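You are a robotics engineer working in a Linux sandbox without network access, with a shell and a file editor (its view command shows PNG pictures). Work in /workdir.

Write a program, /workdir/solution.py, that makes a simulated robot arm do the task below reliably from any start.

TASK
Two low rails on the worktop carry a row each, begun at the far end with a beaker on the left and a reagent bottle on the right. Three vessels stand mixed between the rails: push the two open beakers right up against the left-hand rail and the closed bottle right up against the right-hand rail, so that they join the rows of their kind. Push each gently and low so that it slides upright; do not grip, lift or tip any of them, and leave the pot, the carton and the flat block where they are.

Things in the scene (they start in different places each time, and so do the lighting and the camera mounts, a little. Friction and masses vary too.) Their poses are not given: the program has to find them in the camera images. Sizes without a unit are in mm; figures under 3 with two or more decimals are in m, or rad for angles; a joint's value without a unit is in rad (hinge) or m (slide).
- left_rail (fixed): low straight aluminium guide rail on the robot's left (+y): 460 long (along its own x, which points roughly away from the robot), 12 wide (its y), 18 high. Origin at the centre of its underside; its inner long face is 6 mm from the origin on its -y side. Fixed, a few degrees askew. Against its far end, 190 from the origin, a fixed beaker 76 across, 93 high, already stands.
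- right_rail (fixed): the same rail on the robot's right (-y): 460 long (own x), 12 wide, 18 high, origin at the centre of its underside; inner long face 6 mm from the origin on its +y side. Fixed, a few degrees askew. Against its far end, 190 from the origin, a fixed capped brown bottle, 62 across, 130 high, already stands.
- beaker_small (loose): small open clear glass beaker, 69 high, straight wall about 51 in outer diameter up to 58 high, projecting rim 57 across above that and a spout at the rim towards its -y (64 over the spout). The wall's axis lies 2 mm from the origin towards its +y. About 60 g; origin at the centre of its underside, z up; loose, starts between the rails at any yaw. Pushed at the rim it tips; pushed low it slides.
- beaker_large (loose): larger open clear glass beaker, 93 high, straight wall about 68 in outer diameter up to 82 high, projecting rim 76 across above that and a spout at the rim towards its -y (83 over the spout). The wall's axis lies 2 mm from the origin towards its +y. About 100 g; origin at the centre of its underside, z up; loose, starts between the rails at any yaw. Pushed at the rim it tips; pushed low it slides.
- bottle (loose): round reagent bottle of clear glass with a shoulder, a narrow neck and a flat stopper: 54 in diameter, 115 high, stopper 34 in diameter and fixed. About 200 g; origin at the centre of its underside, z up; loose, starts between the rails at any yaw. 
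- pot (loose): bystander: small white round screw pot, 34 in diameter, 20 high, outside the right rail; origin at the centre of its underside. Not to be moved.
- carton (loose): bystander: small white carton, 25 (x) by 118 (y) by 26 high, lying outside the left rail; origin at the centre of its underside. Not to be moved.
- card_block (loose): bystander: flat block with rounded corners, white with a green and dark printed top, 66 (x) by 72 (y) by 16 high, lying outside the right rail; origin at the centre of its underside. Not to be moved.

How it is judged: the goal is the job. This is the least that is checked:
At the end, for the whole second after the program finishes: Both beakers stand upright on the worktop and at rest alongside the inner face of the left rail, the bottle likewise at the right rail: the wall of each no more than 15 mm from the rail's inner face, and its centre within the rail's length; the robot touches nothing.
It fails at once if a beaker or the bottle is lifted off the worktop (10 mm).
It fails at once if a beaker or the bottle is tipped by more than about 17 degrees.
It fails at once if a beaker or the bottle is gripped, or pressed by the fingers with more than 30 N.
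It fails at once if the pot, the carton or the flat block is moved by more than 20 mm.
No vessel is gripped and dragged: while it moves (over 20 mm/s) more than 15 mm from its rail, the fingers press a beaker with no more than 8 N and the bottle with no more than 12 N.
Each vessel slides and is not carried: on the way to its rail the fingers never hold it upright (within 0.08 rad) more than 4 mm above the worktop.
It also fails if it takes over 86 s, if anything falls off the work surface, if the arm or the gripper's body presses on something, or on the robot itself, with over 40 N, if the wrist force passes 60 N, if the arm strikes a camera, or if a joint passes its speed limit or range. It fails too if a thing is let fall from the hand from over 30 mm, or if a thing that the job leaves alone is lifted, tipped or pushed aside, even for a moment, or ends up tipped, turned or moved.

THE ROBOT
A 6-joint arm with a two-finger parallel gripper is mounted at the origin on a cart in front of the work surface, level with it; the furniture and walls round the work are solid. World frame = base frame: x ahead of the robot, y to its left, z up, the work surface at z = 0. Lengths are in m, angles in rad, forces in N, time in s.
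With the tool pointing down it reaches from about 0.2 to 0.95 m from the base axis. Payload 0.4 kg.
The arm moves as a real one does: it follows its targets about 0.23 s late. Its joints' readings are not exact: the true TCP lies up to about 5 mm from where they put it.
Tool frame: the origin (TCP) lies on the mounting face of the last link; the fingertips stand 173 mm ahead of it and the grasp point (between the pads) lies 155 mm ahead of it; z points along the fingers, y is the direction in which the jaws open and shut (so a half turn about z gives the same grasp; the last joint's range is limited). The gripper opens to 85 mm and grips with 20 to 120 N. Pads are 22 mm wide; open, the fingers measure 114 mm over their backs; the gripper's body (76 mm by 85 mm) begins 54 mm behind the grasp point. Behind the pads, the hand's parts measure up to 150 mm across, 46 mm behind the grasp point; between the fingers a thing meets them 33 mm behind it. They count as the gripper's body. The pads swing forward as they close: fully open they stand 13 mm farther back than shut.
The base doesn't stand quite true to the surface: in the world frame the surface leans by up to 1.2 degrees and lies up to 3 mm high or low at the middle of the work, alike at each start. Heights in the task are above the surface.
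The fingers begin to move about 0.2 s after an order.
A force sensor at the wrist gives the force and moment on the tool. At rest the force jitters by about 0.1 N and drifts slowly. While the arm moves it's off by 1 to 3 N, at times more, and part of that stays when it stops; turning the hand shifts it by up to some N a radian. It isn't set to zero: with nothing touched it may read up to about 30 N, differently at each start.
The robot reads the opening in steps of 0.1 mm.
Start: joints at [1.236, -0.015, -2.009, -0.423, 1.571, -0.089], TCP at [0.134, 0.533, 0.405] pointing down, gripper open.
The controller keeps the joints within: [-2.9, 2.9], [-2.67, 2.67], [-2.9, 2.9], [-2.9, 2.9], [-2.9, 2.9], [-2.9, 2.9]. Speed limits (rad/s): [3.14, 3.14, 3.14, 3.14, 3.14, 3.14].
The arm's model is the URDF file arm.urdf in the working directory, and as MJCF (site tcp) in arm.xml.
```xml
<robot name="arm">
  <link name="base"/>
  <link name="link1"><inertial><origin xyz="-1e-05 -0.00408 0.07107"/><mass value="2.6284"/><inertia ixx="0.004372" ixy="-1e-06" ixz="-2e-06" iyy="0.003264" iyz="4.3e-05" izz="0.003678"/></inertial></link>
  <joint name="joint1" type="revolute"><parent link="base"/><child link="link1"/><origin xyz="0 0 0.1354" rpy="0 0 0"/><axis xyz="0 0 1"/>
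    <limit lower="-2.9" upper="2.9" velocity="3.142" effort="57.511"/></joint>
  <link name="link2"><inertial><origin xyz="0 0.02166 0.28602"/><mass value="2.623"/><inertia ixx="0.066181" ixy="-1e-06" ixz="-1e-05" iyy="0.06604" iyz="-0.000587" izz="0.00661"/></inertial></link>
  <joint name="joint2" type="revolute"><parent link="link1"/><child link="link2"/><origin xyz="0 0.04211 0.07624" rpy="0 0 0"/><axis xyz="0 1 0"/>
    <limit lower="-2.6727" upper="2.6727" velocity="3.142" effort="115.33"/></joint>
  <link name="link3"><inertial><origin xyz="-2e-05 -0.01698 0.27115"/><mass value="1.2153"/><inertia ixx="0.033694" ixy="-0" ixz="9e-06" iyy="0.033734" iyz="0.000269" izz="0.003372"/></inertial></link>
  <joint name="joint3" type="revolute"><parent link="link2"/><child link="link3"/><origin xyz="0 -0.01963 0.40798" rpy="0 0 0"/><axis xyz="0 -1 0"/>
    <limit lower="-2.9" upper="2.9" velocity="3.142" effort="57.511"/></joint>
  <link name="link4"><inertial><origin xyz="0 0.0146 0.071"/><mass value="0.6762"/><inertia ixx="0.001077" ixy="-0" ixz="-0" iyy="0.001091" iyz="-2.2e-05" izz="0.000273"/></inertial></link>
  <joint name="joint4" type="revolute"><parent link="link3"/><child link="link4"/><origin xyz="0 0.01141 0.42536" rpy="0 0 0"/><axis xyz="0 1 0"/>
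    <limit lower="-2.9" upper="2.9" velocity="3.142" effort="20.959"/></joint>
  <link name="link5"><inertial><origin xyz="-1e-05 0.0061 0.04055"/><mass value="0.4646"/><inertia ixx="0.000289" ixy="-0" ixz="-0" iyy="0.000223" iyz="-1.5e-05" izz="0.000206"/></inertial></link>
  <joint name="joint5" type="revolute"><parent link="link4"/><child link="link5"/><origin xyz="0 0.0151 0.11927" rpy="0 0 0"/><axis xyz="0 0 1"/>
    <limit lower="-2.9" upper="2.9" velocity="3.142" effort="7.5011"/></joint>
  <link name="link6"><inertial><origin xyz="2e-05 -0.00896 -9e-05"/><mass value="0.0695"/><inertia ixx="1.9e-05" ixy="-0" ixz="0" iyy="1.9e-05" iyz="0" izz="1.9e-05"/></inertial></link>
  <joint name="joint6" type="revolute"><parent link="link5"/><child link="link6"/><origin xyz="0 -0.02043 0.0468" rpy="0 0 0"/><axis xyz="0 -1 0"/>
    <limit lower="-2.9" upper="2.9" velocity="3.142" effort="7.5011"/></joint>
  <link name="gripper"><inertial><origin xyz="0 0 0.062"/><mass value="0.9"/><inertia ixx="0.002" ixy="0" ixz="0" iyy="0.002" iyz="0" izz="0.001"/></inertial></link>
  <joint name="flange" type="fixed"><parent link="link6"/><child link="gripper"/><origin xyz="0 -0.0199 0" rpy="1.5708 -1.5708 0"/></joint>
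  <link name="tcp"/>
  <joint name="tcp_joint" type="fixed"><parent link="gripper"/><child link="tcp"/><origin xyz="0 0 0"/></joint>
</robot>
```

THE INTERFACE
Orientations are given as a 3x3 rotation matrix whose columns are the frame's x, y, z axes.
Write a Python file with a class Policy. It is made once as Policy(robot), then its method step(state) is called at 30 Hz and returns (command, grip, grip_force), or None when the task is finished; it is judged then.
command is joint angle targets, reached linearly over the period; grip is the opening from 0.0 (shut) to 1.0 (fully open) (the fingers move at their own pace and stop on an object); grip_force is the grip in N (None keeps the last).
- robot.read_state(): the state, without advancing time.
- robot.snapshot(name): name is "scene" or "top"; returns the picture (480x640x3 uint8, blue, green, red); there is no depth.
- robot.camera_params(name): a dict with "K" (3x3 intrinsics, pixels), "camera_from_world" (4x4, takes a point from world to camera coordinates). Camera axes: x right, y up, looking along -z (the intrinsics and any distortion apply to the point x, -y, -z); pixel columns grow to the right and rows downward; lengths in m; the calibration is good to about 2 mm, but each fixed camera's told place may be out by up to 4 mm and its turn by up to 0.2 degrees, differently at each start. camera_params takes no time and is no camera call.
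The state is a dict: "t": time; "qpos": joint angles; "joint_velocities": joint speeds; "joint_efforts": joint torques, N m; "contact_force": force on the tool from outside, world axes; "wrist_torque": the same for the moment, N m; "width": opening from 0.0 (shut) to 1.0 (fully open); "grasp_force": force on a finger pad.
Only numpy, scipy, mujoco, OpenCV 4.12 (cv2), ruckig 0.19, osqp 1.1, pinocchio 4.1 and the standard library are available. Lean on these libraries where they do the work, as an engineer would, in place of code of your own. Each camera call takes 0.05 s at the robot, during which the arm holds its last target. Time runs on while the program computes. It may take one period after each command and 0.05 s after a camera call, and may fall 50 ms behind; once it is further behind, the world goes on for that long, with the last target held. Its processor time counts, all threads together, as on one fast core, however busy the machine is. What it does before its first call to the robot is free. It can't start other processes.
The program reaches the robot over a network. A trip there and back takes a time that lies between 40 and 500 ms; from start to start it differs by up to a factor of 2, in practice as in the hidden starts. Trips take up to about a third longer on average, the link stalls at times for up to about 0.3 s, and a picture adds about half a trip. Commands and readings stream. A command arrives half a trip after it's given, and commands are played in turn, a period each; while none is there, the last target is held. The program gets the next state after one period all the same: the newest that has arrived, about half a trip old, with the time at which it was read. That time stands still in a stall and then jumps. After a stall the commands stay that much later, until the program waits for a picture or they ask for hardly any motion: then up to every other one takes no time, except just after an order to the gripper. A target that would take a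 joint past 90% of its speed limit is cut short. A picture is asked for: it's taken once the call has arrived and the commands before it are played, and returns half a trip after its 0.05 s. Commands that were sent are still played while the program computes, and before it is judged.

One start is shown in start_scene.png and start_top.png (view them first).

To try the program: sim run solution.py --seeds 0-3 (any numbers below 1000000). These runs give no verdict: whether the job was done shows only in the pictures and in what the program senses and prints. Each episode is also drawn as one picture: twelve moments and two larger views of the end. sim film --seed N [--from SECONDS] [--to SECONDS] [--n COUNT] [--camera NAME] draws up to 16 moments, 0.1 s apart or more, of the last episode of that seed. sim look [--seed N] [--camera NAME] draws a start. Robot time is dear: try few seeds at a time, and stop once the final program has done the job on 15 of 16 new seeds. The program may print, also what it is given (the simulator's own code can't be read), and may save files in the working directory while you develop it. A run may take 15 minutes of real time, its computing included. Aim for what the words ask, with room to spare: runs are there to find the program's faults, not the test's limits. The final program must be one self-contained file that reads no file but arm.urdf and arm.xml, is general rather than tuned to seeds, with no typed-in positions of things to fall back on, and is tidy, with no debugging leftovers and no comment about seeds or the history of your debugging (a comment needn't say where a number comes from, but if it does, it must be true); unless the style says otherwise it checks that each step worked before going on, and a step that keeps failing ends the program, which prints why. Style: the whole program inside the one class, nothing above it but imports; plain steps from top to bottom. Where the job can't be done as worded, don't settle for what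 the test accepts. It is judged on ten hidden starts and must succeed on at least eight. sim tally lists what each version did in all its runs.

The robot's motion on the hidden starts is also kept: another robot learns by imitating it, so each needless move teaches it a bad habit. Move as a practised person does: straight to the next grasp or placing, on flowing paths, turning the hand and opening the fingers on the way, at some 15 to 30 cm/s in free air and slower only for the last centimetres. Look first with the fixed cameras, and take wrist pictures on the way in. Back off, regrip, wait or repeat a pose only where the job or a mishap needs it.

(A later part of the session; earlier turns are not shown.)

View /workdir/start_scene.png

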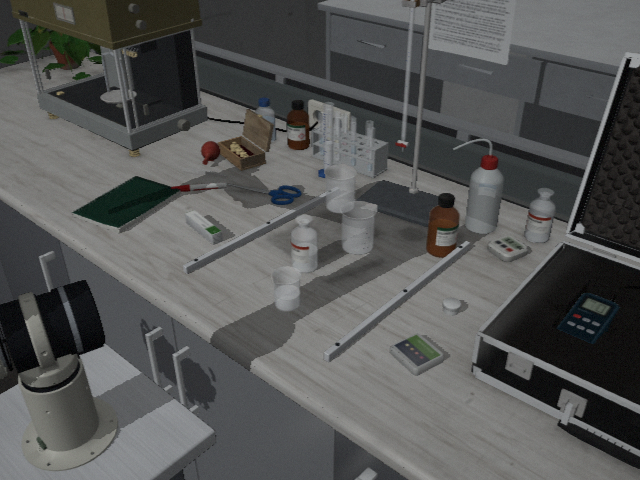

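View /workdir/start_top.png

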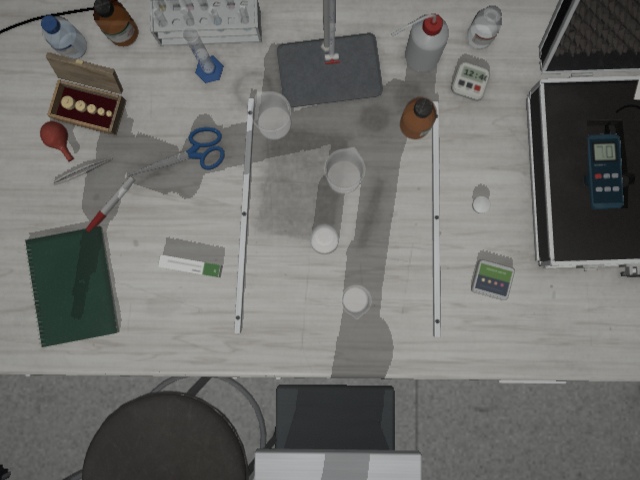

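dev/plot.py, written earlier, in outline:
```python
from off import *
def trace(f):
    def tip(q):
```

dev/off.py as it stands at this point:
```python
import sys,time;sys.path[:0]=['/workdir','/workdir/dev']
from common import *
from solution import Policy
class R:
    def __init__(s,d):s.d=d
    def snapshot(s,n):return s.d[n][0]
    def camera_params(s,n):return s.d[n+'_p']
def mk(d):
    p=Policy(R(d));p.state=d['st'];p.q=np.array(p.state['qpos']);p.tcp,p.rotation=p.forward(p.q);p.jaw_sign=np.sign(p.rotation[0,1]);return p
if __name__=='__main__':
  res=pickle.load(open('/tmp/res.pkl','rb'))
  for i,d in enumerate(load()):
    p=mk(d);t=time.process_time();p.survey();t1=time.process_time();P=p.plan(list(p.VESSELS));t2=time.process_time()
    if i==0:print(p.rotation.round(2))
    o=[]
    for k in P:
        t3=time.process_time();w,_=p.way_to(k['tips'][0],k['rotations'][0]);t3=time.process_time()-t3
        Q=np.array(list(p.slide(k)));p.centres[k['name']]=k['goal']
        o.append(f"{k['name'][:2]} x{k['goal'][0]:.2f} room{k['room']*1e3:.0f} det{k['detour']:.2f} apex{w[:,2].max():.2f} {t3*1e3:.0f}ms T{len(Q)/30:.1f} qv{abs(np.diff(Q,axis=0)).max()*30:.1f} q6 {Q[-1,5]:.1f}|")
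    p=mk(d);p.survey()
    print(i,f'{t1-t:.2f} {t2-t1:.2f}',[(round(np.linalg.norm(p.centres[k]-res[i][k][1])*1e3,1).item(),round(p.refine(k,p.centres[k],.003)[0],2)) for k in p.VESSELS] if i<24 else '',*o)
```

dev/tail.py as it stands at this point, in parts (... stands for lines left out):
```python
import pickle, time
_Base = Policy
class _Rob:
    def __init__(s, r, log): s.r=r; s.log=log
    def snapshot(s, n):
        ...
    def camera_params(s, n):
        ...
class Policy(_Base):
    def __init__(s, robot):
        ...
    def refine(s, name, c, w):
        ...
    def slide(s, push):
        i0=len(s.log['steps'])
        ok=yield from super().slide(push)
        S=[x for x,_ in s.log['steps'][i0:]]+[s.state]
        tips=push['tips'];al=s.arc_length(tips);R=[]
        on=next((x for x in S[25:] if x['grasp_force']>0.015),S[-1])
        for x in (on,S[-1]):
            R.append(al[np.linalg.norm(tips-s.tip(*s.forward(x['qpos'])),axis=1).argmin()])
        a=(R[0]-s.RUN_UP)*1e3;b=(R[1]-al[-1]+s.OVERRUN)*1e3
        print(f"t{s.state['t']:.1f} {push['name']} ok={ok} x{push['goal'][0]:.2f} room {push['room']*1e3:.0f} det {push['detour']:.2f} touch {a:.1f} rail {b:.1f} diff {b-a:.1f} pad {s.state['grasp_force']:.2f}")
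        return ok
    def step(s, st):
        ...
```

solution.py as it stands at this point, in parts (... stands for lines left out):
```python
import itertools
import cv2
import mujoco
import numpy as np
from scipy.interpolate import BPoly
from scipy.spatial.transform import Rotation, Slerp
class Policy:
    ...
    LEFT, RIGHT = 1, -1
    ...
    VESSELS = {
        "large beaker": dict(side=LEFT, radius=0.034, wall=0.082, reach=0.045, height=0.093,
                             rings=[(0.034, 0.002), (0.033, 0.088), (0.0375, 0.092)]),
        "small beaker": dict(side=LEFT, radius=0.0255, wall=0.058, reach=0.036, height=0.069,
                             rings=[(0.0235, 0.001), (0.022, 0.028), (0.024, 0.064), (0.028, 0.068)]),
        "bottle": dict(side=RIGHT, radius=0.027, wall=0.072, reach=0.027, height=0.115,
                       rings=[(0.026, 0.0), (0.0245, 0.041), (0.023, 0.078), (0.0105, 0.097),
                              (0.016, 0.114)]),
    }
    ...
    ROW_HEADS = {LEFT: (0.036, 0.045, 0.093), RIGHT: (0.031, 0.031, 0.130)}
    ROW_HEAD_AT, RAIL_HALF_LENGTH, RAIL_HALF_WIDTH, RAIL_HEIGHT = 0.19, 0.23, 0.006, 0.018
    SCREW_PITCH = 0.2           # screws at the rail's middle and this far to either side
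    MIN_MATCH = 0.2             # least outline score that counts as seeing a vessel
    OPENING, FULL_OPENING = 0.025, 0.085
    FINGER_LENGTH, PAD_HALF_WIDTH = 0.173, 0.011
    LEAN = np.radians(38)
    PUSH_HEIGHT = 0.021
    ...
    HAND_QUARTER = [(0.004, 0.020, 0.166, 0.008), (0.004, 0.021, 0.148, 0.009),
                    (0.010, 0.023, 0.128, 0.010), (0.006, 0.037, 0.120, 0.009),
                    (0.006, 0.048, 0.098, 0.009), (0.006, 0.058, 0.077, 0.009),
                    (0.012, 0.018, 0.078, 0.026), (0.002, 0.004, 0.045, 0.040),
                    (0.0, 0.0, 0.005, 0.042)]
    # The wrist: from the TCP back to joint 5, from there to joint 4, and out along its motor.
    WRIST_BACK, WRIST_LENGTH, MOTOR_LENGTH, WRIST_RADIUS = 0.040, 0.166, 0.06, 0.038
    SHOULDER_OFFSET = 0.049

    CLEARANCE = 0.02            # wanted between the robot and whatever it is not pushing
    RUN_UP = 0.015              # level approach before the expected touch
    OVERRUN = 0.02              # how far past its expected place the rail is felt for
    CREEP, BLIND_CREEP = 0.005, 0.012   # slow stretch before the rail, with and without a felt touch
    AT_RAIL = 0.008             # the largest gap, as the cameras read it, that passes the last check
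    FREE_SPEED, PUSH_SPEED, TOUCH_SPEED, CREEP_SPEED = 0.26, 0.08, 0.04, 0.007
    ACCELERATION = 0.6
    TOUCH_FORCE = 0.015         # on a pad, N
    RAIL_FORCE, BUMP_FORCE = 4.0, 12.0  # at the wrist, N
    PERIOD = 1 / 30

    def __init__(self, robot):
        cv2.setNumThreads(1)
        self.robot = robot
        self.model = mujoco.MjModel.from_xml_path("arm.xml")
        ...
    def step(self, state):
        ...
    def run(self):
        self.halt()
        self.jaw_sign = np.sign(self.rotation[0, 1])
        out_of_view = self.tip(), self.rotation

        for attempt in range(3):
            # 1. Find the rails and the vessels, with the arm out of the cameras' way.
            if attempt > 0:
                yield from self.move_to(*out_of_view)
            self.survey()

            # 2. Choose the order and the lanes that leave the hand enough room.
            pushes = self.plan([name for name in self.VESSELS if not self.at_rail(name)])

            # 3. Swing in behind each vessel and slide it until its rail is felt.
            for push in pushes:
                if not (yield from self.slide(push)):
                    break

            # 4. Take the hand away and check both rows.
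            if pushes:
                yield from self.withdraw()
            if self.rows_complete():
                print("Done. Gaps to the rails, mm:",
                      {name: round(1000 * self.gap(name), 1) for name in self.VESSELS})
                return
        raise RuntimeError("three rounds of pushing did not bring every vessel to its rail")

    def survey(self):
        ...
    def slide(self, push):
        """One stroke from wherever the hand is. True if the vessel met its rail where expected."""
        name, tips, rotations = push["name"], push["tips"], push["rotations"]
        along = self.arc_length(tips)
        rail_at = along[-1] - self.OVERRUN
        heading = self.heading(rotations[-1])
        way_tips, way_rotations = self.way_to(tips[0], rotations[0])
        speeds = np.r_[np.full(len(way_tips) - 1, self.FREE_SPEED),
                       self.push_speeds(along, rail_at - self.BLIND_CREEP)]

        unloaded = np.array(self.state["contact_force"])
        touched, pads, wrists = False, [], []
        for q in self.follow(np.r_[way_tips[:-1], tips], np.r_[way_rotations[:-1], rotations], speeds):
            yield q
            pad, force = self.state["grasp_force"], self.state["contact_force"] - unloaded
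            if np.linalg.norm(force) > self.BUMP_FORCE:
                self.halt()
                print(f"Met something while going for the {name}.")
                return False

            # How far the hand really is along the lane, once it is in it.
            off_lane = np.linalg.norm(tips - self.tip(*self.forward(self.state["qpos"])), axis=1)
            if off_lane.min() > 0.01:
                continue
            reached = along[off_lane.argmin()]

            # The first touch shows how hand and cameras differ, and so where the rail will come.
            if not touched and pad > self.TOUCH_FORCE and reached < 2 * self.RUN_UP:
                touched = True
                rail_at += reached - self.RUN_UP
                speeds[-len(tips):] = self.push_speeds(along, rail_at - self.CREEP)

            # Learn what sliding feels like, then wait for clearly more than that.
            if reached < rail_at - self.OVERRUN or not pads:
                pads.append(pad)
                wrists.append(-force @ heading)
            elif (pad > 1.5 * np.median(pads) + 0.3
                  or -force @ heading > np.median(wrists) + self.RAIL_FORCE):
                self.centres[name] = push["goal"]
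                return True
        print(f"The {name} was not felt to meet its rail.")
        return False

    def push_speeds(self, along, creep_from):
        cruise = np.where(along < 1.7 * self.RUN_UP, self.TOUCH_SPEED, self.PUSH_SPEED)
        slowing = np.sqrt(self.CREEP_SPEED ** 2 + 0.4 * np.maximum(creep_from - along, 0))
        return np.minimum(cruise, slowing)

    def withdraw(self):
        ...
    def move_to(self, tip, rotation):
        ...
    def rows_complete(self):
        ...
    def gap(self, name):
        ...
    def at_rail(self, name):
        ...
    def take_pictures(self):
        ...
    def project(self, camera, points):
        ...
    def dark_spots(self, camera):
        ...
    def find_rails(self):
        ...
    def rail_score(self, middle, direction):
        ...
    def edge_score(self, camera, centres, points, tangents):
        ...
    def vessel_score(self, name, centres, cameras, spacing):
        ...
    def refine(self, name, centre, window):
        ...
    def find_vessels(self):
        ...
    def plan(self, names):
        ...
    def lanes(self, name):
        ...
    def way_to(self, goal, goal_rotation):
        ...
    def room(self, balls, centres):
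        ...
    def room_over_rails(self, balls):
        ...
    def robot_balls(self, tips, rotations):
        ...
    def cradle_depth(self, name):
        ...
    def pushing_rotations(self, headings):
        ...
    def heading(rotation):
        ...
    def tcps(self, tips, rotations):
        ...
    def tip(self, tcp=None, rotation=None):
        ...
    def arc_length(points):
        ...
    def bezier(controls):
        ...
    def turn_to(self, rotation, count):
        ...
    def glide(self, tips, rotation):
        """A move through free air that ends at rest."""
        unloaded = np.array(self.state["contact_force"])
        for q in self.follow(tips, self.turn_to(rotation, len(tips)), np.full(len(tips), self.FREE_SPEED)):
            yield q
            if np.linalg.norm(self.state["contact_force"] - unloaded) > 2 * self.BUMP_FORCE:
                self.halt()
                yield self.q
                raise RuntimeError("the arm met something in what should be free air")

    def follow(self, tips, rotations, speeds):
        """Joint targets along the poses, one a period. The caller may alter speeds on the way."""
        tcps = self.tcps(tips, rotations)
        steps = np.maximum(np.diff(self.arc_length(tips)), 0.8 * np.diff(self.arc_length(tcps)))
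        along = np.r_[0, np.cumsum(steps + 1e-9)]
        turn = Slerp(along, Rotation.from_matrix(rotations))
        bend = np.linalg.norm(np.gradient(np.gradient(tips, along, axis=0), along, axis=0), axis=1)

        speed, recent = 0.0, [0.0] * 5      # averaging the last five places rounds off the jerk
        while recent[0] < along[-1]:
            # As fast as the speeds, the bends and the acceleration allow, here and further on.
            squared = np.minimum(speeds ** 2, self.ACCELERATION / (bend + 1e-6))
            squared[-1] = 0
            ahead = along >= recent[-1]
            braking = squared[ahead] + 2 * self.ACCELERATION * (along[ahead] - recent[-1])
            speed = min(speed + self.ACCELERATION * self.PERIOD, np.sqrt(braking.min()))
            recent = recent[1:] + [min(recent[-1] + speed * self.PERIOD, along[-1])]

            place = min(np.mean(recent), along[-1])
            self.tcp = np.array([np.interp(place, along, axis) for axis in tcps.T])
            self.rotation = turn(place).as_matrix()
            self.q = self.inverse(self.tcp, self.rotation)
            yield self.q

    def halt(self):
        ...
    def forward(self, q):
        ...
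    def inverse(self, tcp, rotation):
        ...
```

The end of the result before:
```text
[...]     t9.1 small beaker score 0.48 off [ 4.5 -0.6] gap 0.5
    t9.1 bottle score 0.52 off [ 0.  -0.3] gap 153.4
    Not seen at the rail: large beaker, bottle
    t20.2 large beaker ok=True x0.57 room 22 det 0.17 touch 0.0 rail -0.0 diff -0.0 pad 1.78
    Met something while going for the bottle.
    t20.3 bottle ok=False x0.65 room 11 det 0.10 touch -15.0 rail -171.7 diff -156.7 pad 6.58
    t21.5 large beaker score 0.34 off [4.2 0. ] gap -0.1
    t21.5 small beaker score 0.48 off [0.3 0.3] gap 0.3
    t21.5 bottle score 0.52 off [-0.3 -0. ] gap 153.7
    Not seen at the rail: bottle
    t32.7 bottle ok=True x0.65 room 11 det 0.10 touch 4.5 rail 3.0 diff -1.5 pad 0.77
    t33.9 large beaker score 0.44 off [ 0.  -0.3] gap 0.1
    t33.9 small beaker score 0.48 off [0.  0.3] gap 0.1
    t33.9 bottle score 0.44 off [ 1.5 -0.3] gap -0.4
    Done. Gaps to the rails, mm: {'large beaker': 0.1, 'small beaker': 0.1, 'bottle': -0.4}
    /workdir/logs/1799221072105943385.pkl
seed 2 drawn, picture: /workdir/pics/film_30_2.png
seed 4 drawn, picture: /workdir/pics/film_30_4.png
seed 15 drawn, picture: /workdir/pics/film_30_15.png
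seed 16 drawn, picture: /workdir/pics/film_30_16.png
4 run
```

```bash
cd /workdir; cat > /tmp/b.py <<'E'
import sys;sys.path.insert(0,'/workdir/dev')
from plot import *
np.set_printoptions(linewidth=200,suppress=True)
for f in sys.argv[1:]:
    L,p,t,m,c,F=trace(f);g=np.array([s['grasp_force'] for s,_ in L['steps'][:-1]])
    print(f)
    for i in range(max(len(t)-105,0),len(t),2):print(i,round(t[i],2),(c[i]*1e3).round(1),(m[i]*1e3).round(1),(F[i]-F[0]).round(1),g[i].round(2))
E
python /tmp/b.py logs/1799221021692411356.pkl logs/1799221021318579523.pkl
```

```text
logs/1799221021692411356.pkl
95 3.9 [448.7 -53.9  43.3] [414.  -20.  139.4] [-0.5  0.9  1.7] 0.0
97 3.97 [449.6 -48.8  33.5] [420.6 -30.3 126.8] [0.8 0.8 0.6] 0.0
99 4.03 [449.7 -42.   26.3] [426.1 -38.2 115. ] [ 1.5 -0.6 -0.3] 0.0
101 4.12 [449.5 -34.8  22.4] [433.5 -47.8  95.5] [-0.5 -1.5  1.3] 0.0
103 4.18 [449.1 -29.   21.1] [437.9 -52.   81.2] [-2.4  0.3  0.8] 0.0
105 4.25 [448.9 -25.1  21. ] [441.3 -53.8  67.4] [0.9 0.1 0.5] 0.0
107 4.32 [448.7 -22.1  21. ] [444.2 -53.9  55.2] [ 0.2 -0.1  0.2] 0.0
109 4.38 [448.5 -19.2  21. ] [447.2 -52.   45.4] [-0.9 -0.6 -0.1] 0.0
111 4.44 [448.3 -16.2  21. ] [448.2 -48.3  38. ] [ 0.3 -0.3 -0.2] 0.0
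113 4.52 [448.1 -13.2  21. ] [448.6 -42.4  31. ] [-1.   0.3  1.3] 0.0
115 4.58 [447.8 -10.1  21. ] [448.7 -37.3  27.2] [-0.2  0.1  0.2] 0.0
117 4.63 [447.5  -7.   21. ] [448.9 -33.6  25.4] [-0.1  0.   1.1] 0.0
119 4.68 [447.2  -3.7  21. ] [449.  -30.2  24.2] [-0.2 -0.2  1.2] 0.0
121 4.73 [446.7   0.4  21. ] [449.  -27.   23.3] [ 1.  -0.2  1.4] 0.0
123 4.73 [446.3   5.6  21. ] [449.  -27.   23.3] [ 1.  -0.2  1.4] 0.0
125 4.92 [445.8  11.3  21. ] [448.5 -16.6  21.7] [ 0.1 -0.5  0. ] 0.1
127 4.98 [445.4  16.9  21. ] [448.2 -13.2  21.3] [-0.3 -0.5 -0.7] 0.14
129 5.05 [445.   22.5  21. ] [447.8 -10.6  21. ] [-0.4  0.2  0.3] 0.09
131 5.11 [444.7  28.1  21. ] [447.7  -8.9  20.9] [ 0.4 -1.1 -0.1] 0.13
133 5.18 [444.5  33.8  21. ] [447.4  -6.6  20.7] [ 0.1 -0.7  0.2] 0.14
135 5.23 [444.3  39.5  21. ] [447.1  -3.9  20.4] [ 0.4 -0.2  0.2] 0.14
137 5.31 [444.2  45.2  21. ] [446.5   0.5  20. ] [-0.2  0.2 -0.8] 0.14
139 5.38 [444.1  50.7  21. ] [446.    5.7  20. ] [-0.1  0.5 -0.2] 0.12
141 5.44 [444.1  56.3  21. ] [445.7  10.1  20. ] [-0.4  0.1  0.8] 0.1
143 5.52 [444.1  62.   21. ] [445.2  16.   20. ] [-1.3 -0.5  0.7] 0.09
145 5.58 [444.2  67.7  21. ] [445.   20.7  20.1] [-0.7  0.9  0.7] 0.08
147 5.62 [444.4  73.4  21. ] [444.9  24.1  20.4] [-0.1 -0.1  0.6] 0.08
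149 5.68 [444.6  79.   21. ] [444.8  28.9  20.8] [ 0.6 -0.4 -0.3] 0.08
151 5.77 [444.8  84.5  21. ] [444.8  36.5  21.4] [ 0.3 -0.9  1.2] 0.08
153 5.83 [445.2  90.2  21. ] [444.7  42.1  21.5] [0.4 0.4 0.4] 0.08
155 5.92 [445.5  95.9  21. ] [444.6  49.1  21.6] [-0.3 -1.4  0.5] 0.08
157 5.98 [445.9 101.3  21. ] [444.6  54.8  21.6] [0.3 0.1 0.1] 0.08
159 6.04 [446.3 106.   21. ] [444.6  59.7  21.6] [-0.6  0.7  1. ] 0.08
161 6.12 [446.7 109.9  21. ] [444.7  66.1  21.6] [-0.2 -0.2  0.1] 0.08
163 6.18 [447.  112.7  21. ] [444.8  71.7  21.6] [-0.2  0.7  0.4] 0.08
165 6.25 [447.2 114.9  21. ] [445.   77.3  21.6] [-0.3 -1.1  0.6] 0.08
167 6.32 [447.4 116.7  21. ] [445.3  82.9  21.6] [-0.2  0.   0.5] 0.08
169 6.38 [447.6 118.6  21. ] [445.6  88.6  21.6] [-0.3  0.2 -0.6] 0.08
171 6.45 [447.8 120.5  21. ] [445.9  94.   21.6] [ 0.9 -0.1  1. ] 0.08
173 6.52 [448.1 122.5  21. ] [446.2  99.1  21.6] [ 0.4 -0.7  0.3] 0.08
175 6.58 [448.3 124.4  21. ] [446.5 103.7  21.6] [ 0.7 -0.4 -0.3] 0.08
177 6.62 [448.7 126.4  21. ] [446.6 105.7  21.6] [-0.2 -1.1 -0.3] 0.08
179 6.72 [449.  128.3  21. ] [447.  110.7  21.6] [ 1.1  0.4 -0.6] 0.08
181 6.76 [449.4 130.3  21. ] [447.2 112.4  21.6] [0.9 0.1 0.3] 0.09
183 6.85 [449.7 132.3  21. ] [447.5 115.6  21.4] [ 0.5 -0.3  1. ] 0.1
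185 6.92 [450.1 134.2  21. ] [447.8 117.8  21.4] [ 0.  -0.4  1.5] 0.11
187 6.98 [450.4 136.2  21. ] [448.  119.8  21.3] [ 0.4 -0.5  1.1] 0.12
189 7.05 [450.3 135.7  21. ] [448.5 120.9  21.1] [-1.4 -6.5  3.7] 2.98
191 7.09 [450.  133.6  21.1] [448.9 121.1  21. ] [ -3.1 -11.2   6. ] 5.22
193 7.14 [449.  120.6  21. ] [449.4 121.2  20.9] [ -3.9 -15.8   9.1] 7.58
195 7.23 [448.6 118.5  21. ] [450.3 121.4  20.8] [ -7.3 -23.5  13.5] 11.39
197 7.32 [447.8 113.9  21.1] [451.1 121.6  20.7] [ -9.9 -30.   16.6] 14.42
199 7.37 [451.8 121.6  20.7] [451.8 121.6  20.7] [-10.3 -33.   18.3] 16.04
logs/1799221021318579523.pkl
82 3.31 [450.1  68.2  21. ] [436.8 113.7  38.1] [ 1.4 -0.9  1.3] 0.0
84 3.38 [449.6  65.2  21. ] [443.4 103.   33.3] [2.3 1.4 1.2] 0.0
86 3.43 [449.1  62.2  21. ] [446.9  94.3  29.7] [ 2.4 -0.7  0.3] 0.0
88 3.5 [448.6  59.3  21. ] [448.8  85.9  26.5] [0.1 0.4 0.4] 0.0
90 3.57 [448.   56.5  21. ] [449.8  79.3  24.6] [ 1.2 -0.1  1. ] 0.0
92 3.64 [447.5  53.7  21. ] [450.2  73.8  23.2] [ 0.2  1.4 -0.8] 0.0
94 3.71 [447.  51.  21.] [450.   69.8  22.4] [0.3 0.6 1. ] 0.0
96 3.77 [446.3  47.3  21. ] [449.7  66.8  21.9] [0.2 0.6 0.7] 0.0
98 3.81 [445.4  42.4  21. ] [449.4  64.8  21.5] [ 0.2 -0.1  0.7] 0.0
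100 3.91 [444.4  37.   21. ] [448.4  60.3  20.5] [-0.4 -0.  -0.1] 0.0
102 3.96 [443.5  31.6  21. ] [447.8  58.1  20. ] [-0.2 -0.2 -0.2] 0.0
104 3.97 [442.6  26.3  21. ] [447.7  57.7  19.9] [-0.  -0.3 -0.1] 0.0
106 3.97 [441.8  20.9  21. ] [447.7  57.7  19.9] [-0.  -0.3 -0.1] 0.0
108 3.97 [440.9  15.4  21. ] [447.7  57.7  19.9] [-0.  -0.3 -0.1] 0.0
110 4.24 [440.1   9.8  21. ] [445.2  44.3  20.3] [ 0.3 -0.3 -0.8] 0.17
112 4.3 [439.4   4.2  21. ] [444.9  40.7  20.4] [ 0.6  0.4 -1.4] 0.19
114 4.37 [438.7  -1.2  21. ] [444.7  38.1  20.7] [ 0.5  1.2 -0.5] 0.25
116 4.42 [438.1  -6.5  21. ] [444.3  36.1  20.8] [0.9 0.4 0.3] 0.21
118 4.47 [437.4 -12.   21. ] [443.7  34.   20.8] [-0.2  2.7 -0.4] 0.37
120 4.58 [436.8 -17.6  21. ] [442.7  26.8  20.9] [0.2 2.3 0.1] 0.28
122 4.64 [436.3 -23.3  21. ] [442.   21.6  21. ] [1.  0.5 0.1] 0.27
124 4.71 [435.8 -28.8  21. ] [441.3  16.2  21. ] [0.8 0.7 0.5] 0.28
126 4.77 [435.3 -34.2  21. ] [440.7  11.4  21. ] [ 0.9 -0.   1.7] 0.29
128 4.84 [434.9 -39.6  21. ] [439.9   5.3  21.1] [1.2 1.3 2.2] 0.28
130 4.9 [434.5 -45.1  21. ] [439.3   0.6  21.2] [0.8 1.1 0.3] 0.24
132 4.97 [434.2 -50.8  21. ] [438.7  -4.8  21.5] [-0.7  1.2 -0.2] 0.25
134 5.03 [433.9 -56.4  21. ] [438.3  -9.6  22. ] [ 0.1  1.2 -0. ] 0.26
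136 5.11 [433.6 -61.8  21. ] [437.7 -16.5  22.3] [ 0.2  1.1 -0.7] 0.25
138 5.18 [433.4 -67.2  21. ] [437.2 -22.   22.4] [ 0.3  1.1 -0. ] 0.25
140 5.24 [433.2 -72.7  21. ] [436.7 -27.5  22.4] [ 1.3  1.  -0.9] 0.26
142 5.3 [433.  -78.4  21. ] [436.3 -32.3  22.5] [0.1 1.3 0.2] 0.26
144 5.36 [432.9 -84.1  21. ] [435.9 -37.1  22.5] [-0.7  1.4  0. ] 0.27
146 5.43 [432.9 -89.6  21. ] [435.5 -43.4  22.5] [-0.6  0.9 -0.5] 0.28
148 5.5 [432.8 -95.   21. ] [435.2 -48.9  22.5] [ 0.3  0.9 -0.1] 0.29
150 5.57 [ 432.8 -100.4   21. ] [434.9 -54.5  22.6] [0.7 1.5 1.1] 0.3
152 5.64 [ 432.9 -105.8   21. ] [434.6 -60.6  22.6] [0.6 1.9 0.8] 0.31
154 5.7 [ 433.  -111.4   21. ] [434.4 -65.5  22.6] [0.8 0.3 1.7] 0.31
156 5.77 [ 433.1 -117.    21. ] [434.2 -71.   22.7] [0.3 0.4 1.3] 0.32
158 5.84 [ 433.3 -122.3   21. ] [434.1 -77.3  22.7] [-0.6  0.8  0.9] 0.33
160 5.9 [ 433.5 -126.8   21. ] [434.  -82.2  22.7] [-0.4  0.2  0.8] 0.34
162 5.98 [ 433.7 -130.4   21. ] [433.9 -88.4  22.8] [1.  0.  0.4] 0.34
164 6.04 [ 433.9 -133.1   21. ] [433.9 -93.9  22.8] [0.7 0.7 0.2] 0.34
166 6.1 [ 434.  -135.1   21. ] [433.9 -98.8  22.9] [-0.1  1.5  0.7] 0.32
168 6.14 [ 434.2 -137.    21. ] [ 433.9 -102.3   22.9] [ 0.4  1.1 -0.7] 0.33
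170 6.23 [ 434.3 -138.9   21. ] [ 434.  -109.9   23. ] [0.1 0.9 0.6] 0.34
172 6.3 [ 434.4 -140.9   21. ] [ 434.1 -115.2   23. ] [-0.4  0.6  1. ] 0.34
174 6.38 [ 434.6 -142.9   21. ] [ 434.2 -120.8   23. ] [0.1 0.8 0.6] 0.34
176 6.42 [ 434.7 -144.6   21. ] [ 434.3 -124.1   23. ] [0.2 0.9 0.2] 0.39
178 6.51 [ 434.7 -145.5   21. ] [ 434.1 -128.5   22.5] [0.4 1.4 0.9] 0.48
180 6.57 [ 434.7 -145.5   21. ] [ 433.8 -131.1   22. ] [0.5 1.5 1.5] 0.49
182 6.62 [ 434.7 -144.3   21. ] [ 433.7 -132.8   21.5] [-0.7  6.2  4.9] 2.78
184 6.64 [ 434.4 -141.    21. ] [ 433.8 -133.    21.4] [-1.3  8.8  6.6] 3.79
186 6.78 [ 434.8 -133.6   21.1] [ 434.8 -133.6   21.1] [-6.4 23.9 15.2] 11.02
```

```bash
cd /workdir; cat > /tmp/edlib.py <<'E'
s=open('/workdir/solution.py').read()
def between(a,b,new):
    global s
    i=s.index(a);j=s.index(b,i);s=s[:i]+new+s[j:]
def rep(a,b):
    global s
    assert s.count(a)==1,a
    s=s.replace(a,b)
def save(): open('/workdir/solution.py','w').write(s)
E
cat > /tmp/ed.py <<'E'
from edlib import *
rep("""            speed = min(speed + self.ACCELERATION * self.PERIOD, np.sqrt(braking.min()))
""","""            speed = min(speed + self.ACCELERATION * self.PERIOD, np.sqrt(braking.min()),
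                        np.interp(recent[-1], along, speeds))
""")
rep("0.26, 0.08, 0.04, 0.007","0.26, 0.08, 0.04, 0.005")
rep("CREEP, BLIND_CREEP = 0.005, 0.012","CREEP, BLIND_CREEP = 0.004, 0.012")
rep("RAIL_FORCE, BUMP_FORCE = 4.0, 12.0","RAIL_FORCE, BUMP_FORCE = 4.0, 15.0")
between('        unloaded = np.array(self.state["contact_force"])\n        touched',"    def push_speeds",'''        touched, last_free, pads, wrists = False, None, [], []
        for q in self.follow(np.r_[way_tips[:-1], tips], np.r_[way_rotations[:-1], rotations], speeds):
            yield q
            pad, wrist = self.state["grasp_force"], np.array(self.state["contact_force"])
            if np.linalg.norm(wrist - self.unloaded) > self.BUMP_FORCE:
                self.halt()
                print(f"Met something while going for the {name}.")
                return False

            # How far the hand really is along the lane, once it is in it.
            off_lane = np.linalg.norm(tips - self.tip(*self.forward(self.state["qpos"])), axis=1)
            if off_lane.min() > 0.01:
                continue
            reached = along[off_lane.argmin()]

            # The first touch shows how hand and cameras differ, and so where the rail will come.
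            if not touched and reached < 1.8 * self.RUN_UP:
                touched = pad > self.TOUCH_FORCE
                if touched:
                    rail_at += last_free - self.RUN_UP
                    speeds[-len(tips):] = self.push_speeds(along, rail_at - self.CREEP)
                last_free = reached

            # Learn what sliding feels like, then wait for clearly more than that.
            if reached < rail_at - self.OVERRUN or not pads:
                pads.append(pad)
                wrists.append(wrist)
                self.unloaded = np.median(wrists, axis=0)
            elif (pad > 1.5 * np.median(pads) + 0.3
                  or (self.unloaded - wrist) @ heading > self.RAIL_FORCE):
                self.centres[name] = push["goal"]
                return True
        print(f"The {name} was not felt to meet its rail.")
        return False

''')
rep("False, None, [], []","False, 0.0, [], []")
rep('''        unloaded = np.array(self.state["contact_force"])
        for q in self.follow(tips, self''','''        for q in self.follow(tips, self''')
rep('- unloaded) > 2 *','- self.unloaded) > 2 *')
rep('''        self.jaw_sign =''','''        self.unloaded = np.array(self.state["contact_force"])
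        self.jaw_sign =''')
save()
E
python /tmp/ed.py
cat > dev/fake.py <<'E'
from off import *
np.set_printoptions(linewidth=200,suppress=True)
d=load()[4];p=mk(d);p.unloaded=np.zeros(3);p.survey();P=p.plan(list(p.VESSELS));m=mk(d);hist=[p.q]*16
p.state=dict(p.state,contact_force=np.zeros(3))
for k in P:
    al=p.arc_length(k['tips']);g=p.slide(k);C=[]
    for q in g:
        hist.append(q);C.append(p.tip());o=np.linalg.norm(k['tips']-m.tip(*m.forward(hist[-16])),axis=1);r=al[o.argmin()] if o.min()<.003 else 0
        pen=max(r-(al[-1]-.02+.003),0)*2300
        p.state=dict(qpos=hist[-16],contact_force=np.zeros(3),grasp_force=(r>.018)*.1+pen/2)
    print(k['name'],len(C)/30,'overshoot',(al[np.linalg.norm(k['tips']-C[-1],axis=1).argmin()]-al[-1]+.017)*1e3,(np.linalg.norm(np.diff(C,axis=0),axis=1)*3e4)[::2].round().astype(int))
E
python dev/fake.py
```

```text
bottle 7.133333333333334 overshoot 2.9999999999999334 [ 12  40  80 120 160 200 236 256 260 260 260 260 260 260 260 260 260 260 260 260 260 260 260 260 260 260 260 260 260 260 260 260 260 260 259 244 212 169 126  83  52  40  40  40  40  40  40  40  40
  53  69  80  80  80  80  80  80  80  80  80  80  80  80  80  80  80  80  80  80  80  80  80  80  80  80  80  80  80  80  77  68  54  40  24  11   6   5   5   5   5   5   5   5   5   5   5   5   5
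   5   5   5   5   5   5   5   5   5]
large beaker 5.7 overshoot 2.9999999999999054 [ 12  40  77  97 110 116 137 168 199 218 225 230 233 236 238 239 239 239 234 215 188 149 120 101  77  51  40  40  40  40  40  40  40  41  54  70  80  80  80  80  80  80  80  80  80  80  80  80  80
  80  80  80  80  80  80  80  80  75  64  50  35  21  11   7   5   5   5   5   5   5   5   5   5   5   5   5   5   5   5   5   5   5   5   5   5]
small beaker 5.333333333333333 overshoot 2.9999999999999054 [ 12  40  80 120 160 200 236 256 260 260 260 260 260 257 238 201 159 123 103 109 135 167 174 148 104  65  44  40  40  40  40  40  40  40  43  58  74  80  80  80  80  80  80  80  80  80  80  80  80
  80  80  80  79  74  63  48  34  20  10   6   5   5   5   5   5   5   5   5   5   5   5   5   5   5   5   5   5   5   5   5]
```

```bash
cd /workdir; rm logs/*; cat solution.py dev/tail.py > dev/run.py; sim run dev/run.py --seeds 4,16 --film
```

```text
seed 4: ran (23.49 s, 0.11 s of it while the program computed)
  peaks (forces smoothed over 0.04 s; joint_speed as a share of its limit): {'wrist_N': 8.04, 'joint_speed': 0.43}
  printed:
    t8.5 bottle ok=True x0.44 room 20 det 0.08 touch 10.7 rail 7.0 diff -3.7 pad 0.69
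    t14.5 large beaker ok=True x0.68 room 19 det 0.00 touch -3.0 rail -2.1 diff 0.9 pad 0.46
    t20.4 small beaker ok=True x0.57 room 36 det 0.00 touch -2.3 rail -0.0 diff 2.2 pad 0.46
    t21.6 large beaker score 0.34 off [-7.5 -1.8] gap 2.3
    t21.6 small beaker score 0.45 off [-4.5  0.3] gap -0.0
    t21.6 bottle score 0.48 off [-4.8  0.3] gap 0.1
    Done. Gaps to the rails, mm: {'large beaker': 2.3, 'small beaker': -0.0, 'bottle': 0.1}
    /workdir/logs/1799221193954440071.pkl
seed 16: ran (25.27 s, 0.23 s of it while the program computed)
  peaks (forces smoothed over 0.04 s; joint_speed as a share of its limit): {'wrist_N': 7.61, 'joint_speed': 0.47}
  printed:
    t9.3 small beaker ok=True x0.45 room 21 det 0.17 touch 1.4 rail 2.0 diff 0.6 pad 0.41
    t15.3 large beaker ok=True x0.57 room 22 det 0.17 touch 1.2 rail -1.2 diff -2.4 pad 0.52
    t21.9 bottle ok=True x0.65 room 12 det 0.10 touch 4.5 rail 5.0 diff 0.5 pad 0.83
    t23.1 large beaker score 0.41 off [-2.1  0. ] gap 0.0
    t23.1 small beaker score 0.47 off [ 0.  -1.8] gap 1.8
    t23.1 bottle score 0.45 off [1.5 0.3] gap 0.2
    Done. Gaps to the rails, mm: {'large beaker': 0.0, 'small beaker': 1.8, 'bottle': 0.2}
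    /workdir/logs/1799221194515150075.pkl
seed 4 drawn, picture: /workdir/pics/film_32_4.png
seed 16 drawn, picture: /workdir/pics/film_32_16.png
2 run
```

```bash
cd /workdir; python dev/plot.py logs/1799221193954440071.pkl; sim film --seed 16 --from 14.5 --to 22.5 --n 16 --camera top
```

View /tmp/p.png

View /workdir/pics/film_32_4.png

```text
24.9923887587822
picture: /workdir/pics/part_0_16.png
```

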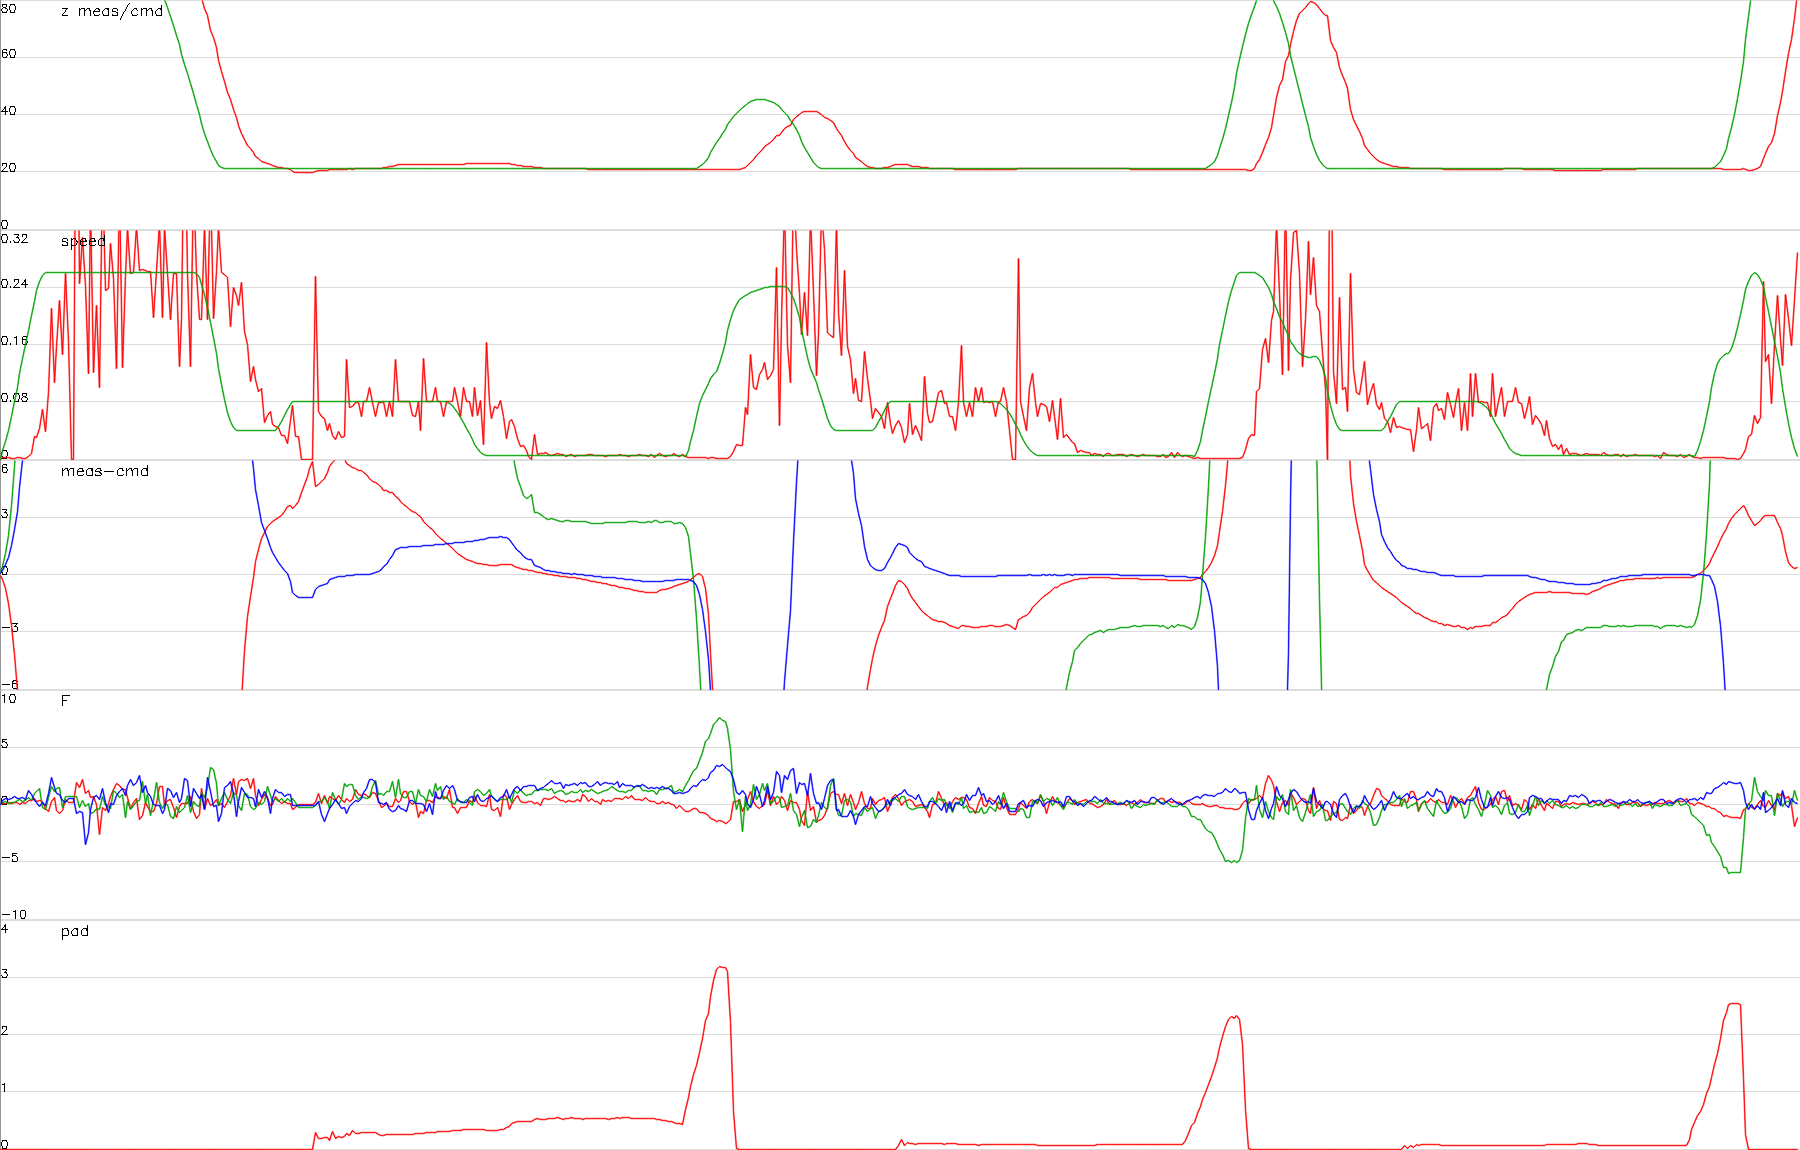

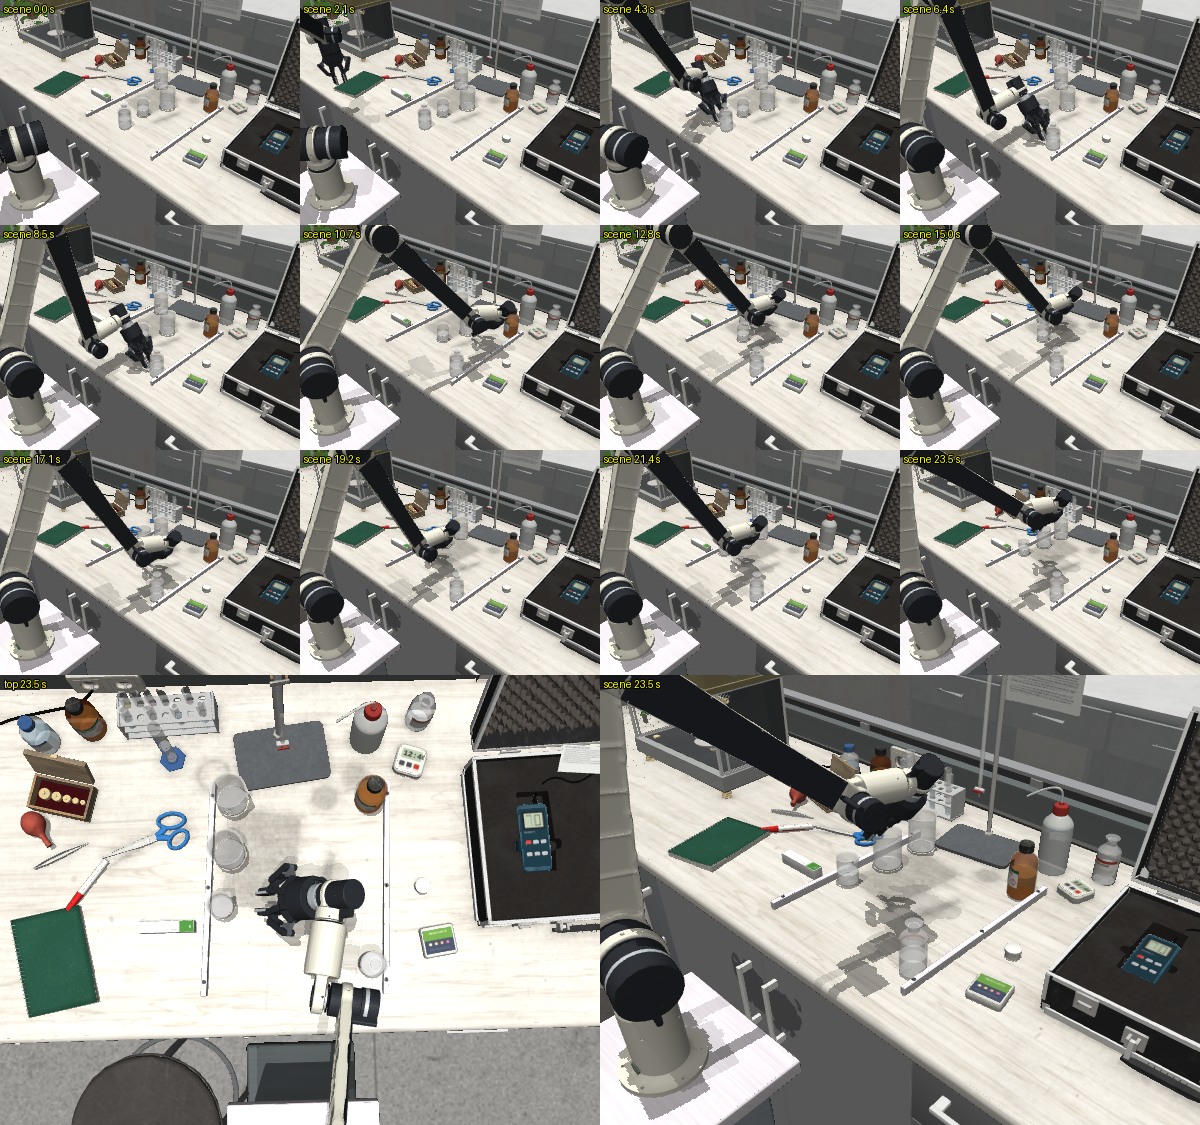

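View /workdir/pics/part_0_16.png

```bash
cd /workdir; python - <<'E'
s=open('dev/tail.py').read()
s=s.replace("        ok=yield from super().slide(push)\n","        c0=dict(s.centres)\n        ok=yield from super().slide(push)\n        s.log.setdefault('slides',[]).append((i0,len(s.log['steps']),push['name'],c0,push['tips']))\n")
open('dev/tail.py','w').write(s)
E
cat > dev/clear.py <<'E'
from plot import *
# clearances along the measured motion; the vessel being pushed counts by its rim until the hand is in the lane
for f in sys.argv[1:]:
    L,p,t,m,c,F=trace(f);p.rails=L['rails'];Q=[s['qpos'] for s,_ in L['steps'][:-1]];g=np.array([s['grasp_force'] for s,_ in L['steps'][:-1]])
    R=np.array([p.forward(q)[1] for q in Q]);B=p.robot_balls(m,R);o=[];prev=None
    for i0,i1,n,c0,tips in L['slides']:
        k=np.arange(i0,i1);far0=np.linalg.norm(m[k]-m[i0],axis=1)>.035
        lane=np.linalg.norm(m[k,None]-tips,axis=2).min(1)<.012;j=k[lane.argmax()]
        oth=p.room(B[k[far0]],{a:b for a,b in c0.items() if a!=n}).min()
        own=p.room(B[i0:j],{n:c0[n]}).min()
        on=j+np.argmax(g[j:i1]>0.015)
        o.append(f"{n[:2]} others {oth*1e3:.0f} own {own*1e3:.0f} rails {p.room_over_rails(B[k]).min()*1e3:.0f} zmin {m[k,2].min()*1e3:.0f} ztouch {m[on,2]*1e3:.0f} padslide {g[on:i1-12].max():.2f} |")
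    print(f[-10:],*o,'maxx',round((B[...,0]+B[...,3]).max(),3),'miny',round((B[...,1]-B[...,3]).min(),3),'pad',g.max().round(1))
E
rm logs/*; cat solution.py dev/tail.py > dev/run.py; sim run dev/run.py --seeds 2,9,15,21 --film; python dev/clear.py logs/*
```

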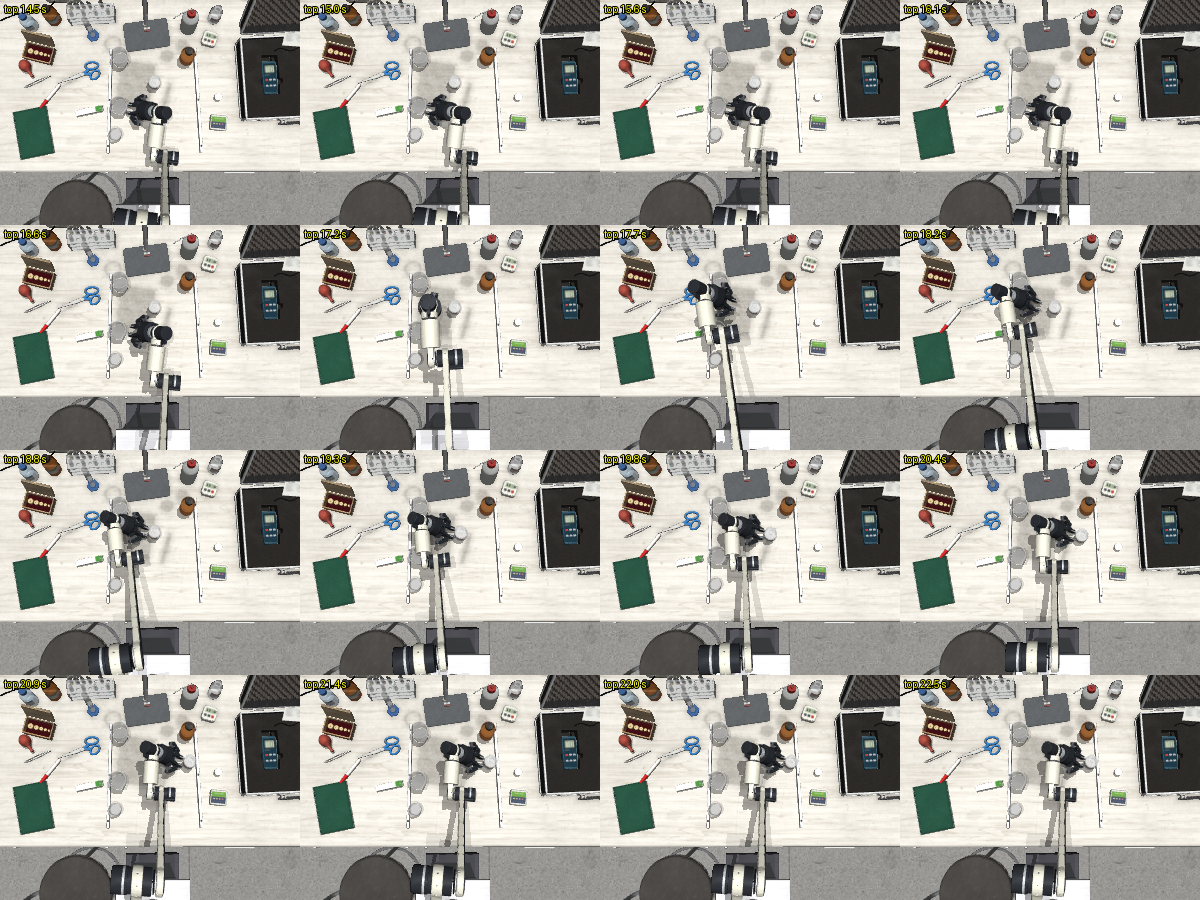

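```text
seed 2: ran (24.82 s, 0.2 s of it while the program computed)
  peaks (forces smoothed over 0.04 s; joint_speed as a share of its limit): {'wrist_N': 7.83, 'joint_speed': 0.52}
  printed:
    t8.0 large beaker ok=True x0.45 room 23 det 0.08 touch -3.8 rail -3.9 diff -0.2 pad 0.47
    t14.6 bottle ok=True x0.70 room 17 det 0.27 touch 8.8 rail 9.0 diff 0.2 pad 1.12
    t21.5 small beaker ok=True x0.57 room 32 det 0.00 touch -2.3 rail -2.2 diff 0.0 pad 0.61
    t22.7 large beaker score 0.47 off [-2.1 -1.5] gap 1.6
    t22.7 small beaker score 0.50 off [-1.5 -0.9] gap 1.0
    t22.7 bottle score 0.43 off [-0.3 -0.9] gap -0.9
    Done. Gaps to the rails, mm: {'large beaker': 1.6, 'small beaker': 1.0, 'bottle': -0.9}
    /workdir/logs/1799221302493792004.pkl
seed 9: ran (23.12 s, 0.22 s of it while the program computed)
  peaks (forces smoothed over 0.04 s; joint_speed as a share of its limit): {'wrist_N': 8.34, 'joint_speed': 0.39}
  printed:
    t7.8 large beaker ok=True x0.55 room 24 det 0.00 touch -4.5 rail -5.0 diff -0.5 pad 0.47
    t13.2 small beaker ok=True x0.68 room 33 det 0.00 touch -4.5 rail -2.6 diff 1.9 pad 0.45
    t19.9 bottle ok=True x0.45 room 21 det 0.08 touch 6.2 rail 8.0 diff 1.8 pad 0.92
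    t21.2 large beaker score 0.39 off [ 1.2 -0.9] gap 0.9
    t21.2 small beaker score 0.32 off [ 1.2 -0.6] gap 0.6
    t21.2 bottle score 0.54 off [4.2 0.9] gap 0.7
    Done. Gaps to the rails, mm: {'large beaker': 0.9, 'small beaker': 0.6, 'bottle': 0.7}
    /workdir/logs/1799221301368314765.pkl
seed 15: ran (23.5 s, 0.23 s of it while the program computed)
  peaks (forces smoothed over 0.04 s; joint_speed as a share of its limit): {'wrist_N': 8.09, 'joint_speed': 0.59}
  printed:
    t8.5 bottle ok=True x0.70 room 14 det 0.13 touch 6.9 rail 6.0 diff -0.9 pad 0.92
    t13.6 large beaker ok=True x0.55 room 21 det 0.05 touch -1.5 rail -1.8 diff -0.3 pad 0.79
    t20.3 small beaker ok=True x0.45 room 19 det 0.00 touch 1.4 rail 1.0 diff -0.4 pad 0.45
    t21.6 large beaker score 0.40 off [-3.3 -1.8] gap 2.0
    t21.6 small beaker score 0.49 off [-1.5 -1.2] gap 1.3
    t21.6 bottle score 0.52 off [0.9 0.3] gap 0.3
    Done. Gaps to the rails, mm: {'large beaker': 2.0, 'small beaker': 1.3, 'bottle': 0.3}
    /workdir/logs/1799221301056535239.pkl
seed 21: ran (25.15 s, 0.2 s of it while the program computed)
  peaks (forces smoothed over 0.04 s; joint_speed as a share of its limit): {'wrist_N': 8.48, 'joint_speed': 0.38}
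  printed:
    t7.9 large beaker ok=True x0.55 room 21 det 0.05 touch -7.5 rail -8.0 diff -0.5 pad 0.51
    t14.7 small beaker ok=True x0.45 room 20 det 0.00 touch -6.8 rail -4.1 diff 2.6 pad 0.58
    t21.9 bottle ok=True x0.70 room 22 det 0.10 touch 10.8 rail 12.0 diff 1.2 pad 1.02
    t23.2 large beaker score 0.51 off [ 3.  -1.5] gap 1.3
    t23.2 small beaker score 0.47 off [ 3.3 -0.3] gap 0.1
    t23.2 bottle score 0.52 off [ 8.1 -0.3] gap 0.2
    Done. Gaps to the rails, mm: {'large beaker': 1.3, 'small beaker': 0.1, 'bottle': 0.2}
    /workdir/logs/1799221300614616909.pkl
seed 2 drawn, picture: /workdir/pics/film_36_2.png
seed 9 drawn, picture: /workdir/pics/film_36_9.png
seed 15 drawn, picture: /workdir/pics/film_36_15.png
seed 21 drawn, picture: /workdir/pics/film_36_21.png
4 run
616909.pkl la others 21 own 18 rails 50 zmin 20 ztouch 22 padslide 0.15 | sm others 30 own 17 rails 33 zmin 20 ztouch 21 padslide 0.10 | bo others 6 own 27 rails 36 zmin 20 ztouch 22 padslide 0.67 | maxx 0.756 miny -0.257 pad 3.8
535239.pkl bo others 14 own 21 rails 30 zmin 21 ztouch 21 padslide 0.52 | la others 19 own 17 rails 46 zmin 20 ztouch 21 padslide 0.22 | sm others 20 own 19 rails 44 zmin 20 ztouch 21 padslide 0.19 | maxx 0.77 miny -0.264 pad 3.2
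314765.pkl la others 24 own 18 rails 62 zmin 21 ztouch 22 padslide 0.19 | sm others 23 own 20 rails 52 zmin 19 ztouch 22 padslide 0.12 | bo others 5 own 26 rails 40 zmin 20 ztouch 21 padslide 0.56 | maxx 0.757 miny -0.222 pad 3.1
792004.pkl la others 23 own 17 rails 51 zmin 20 ztouch 21 padslide 0.15 | bo others 7 own 27 rails 31 zmin 21 ztouch 21 padslide 0.60 | sm others 11 own 17 rails 43 zmin 21 ztouch 21 padslide 0.11 | maxx 0.778 miny -0.23 pad 3.3
```

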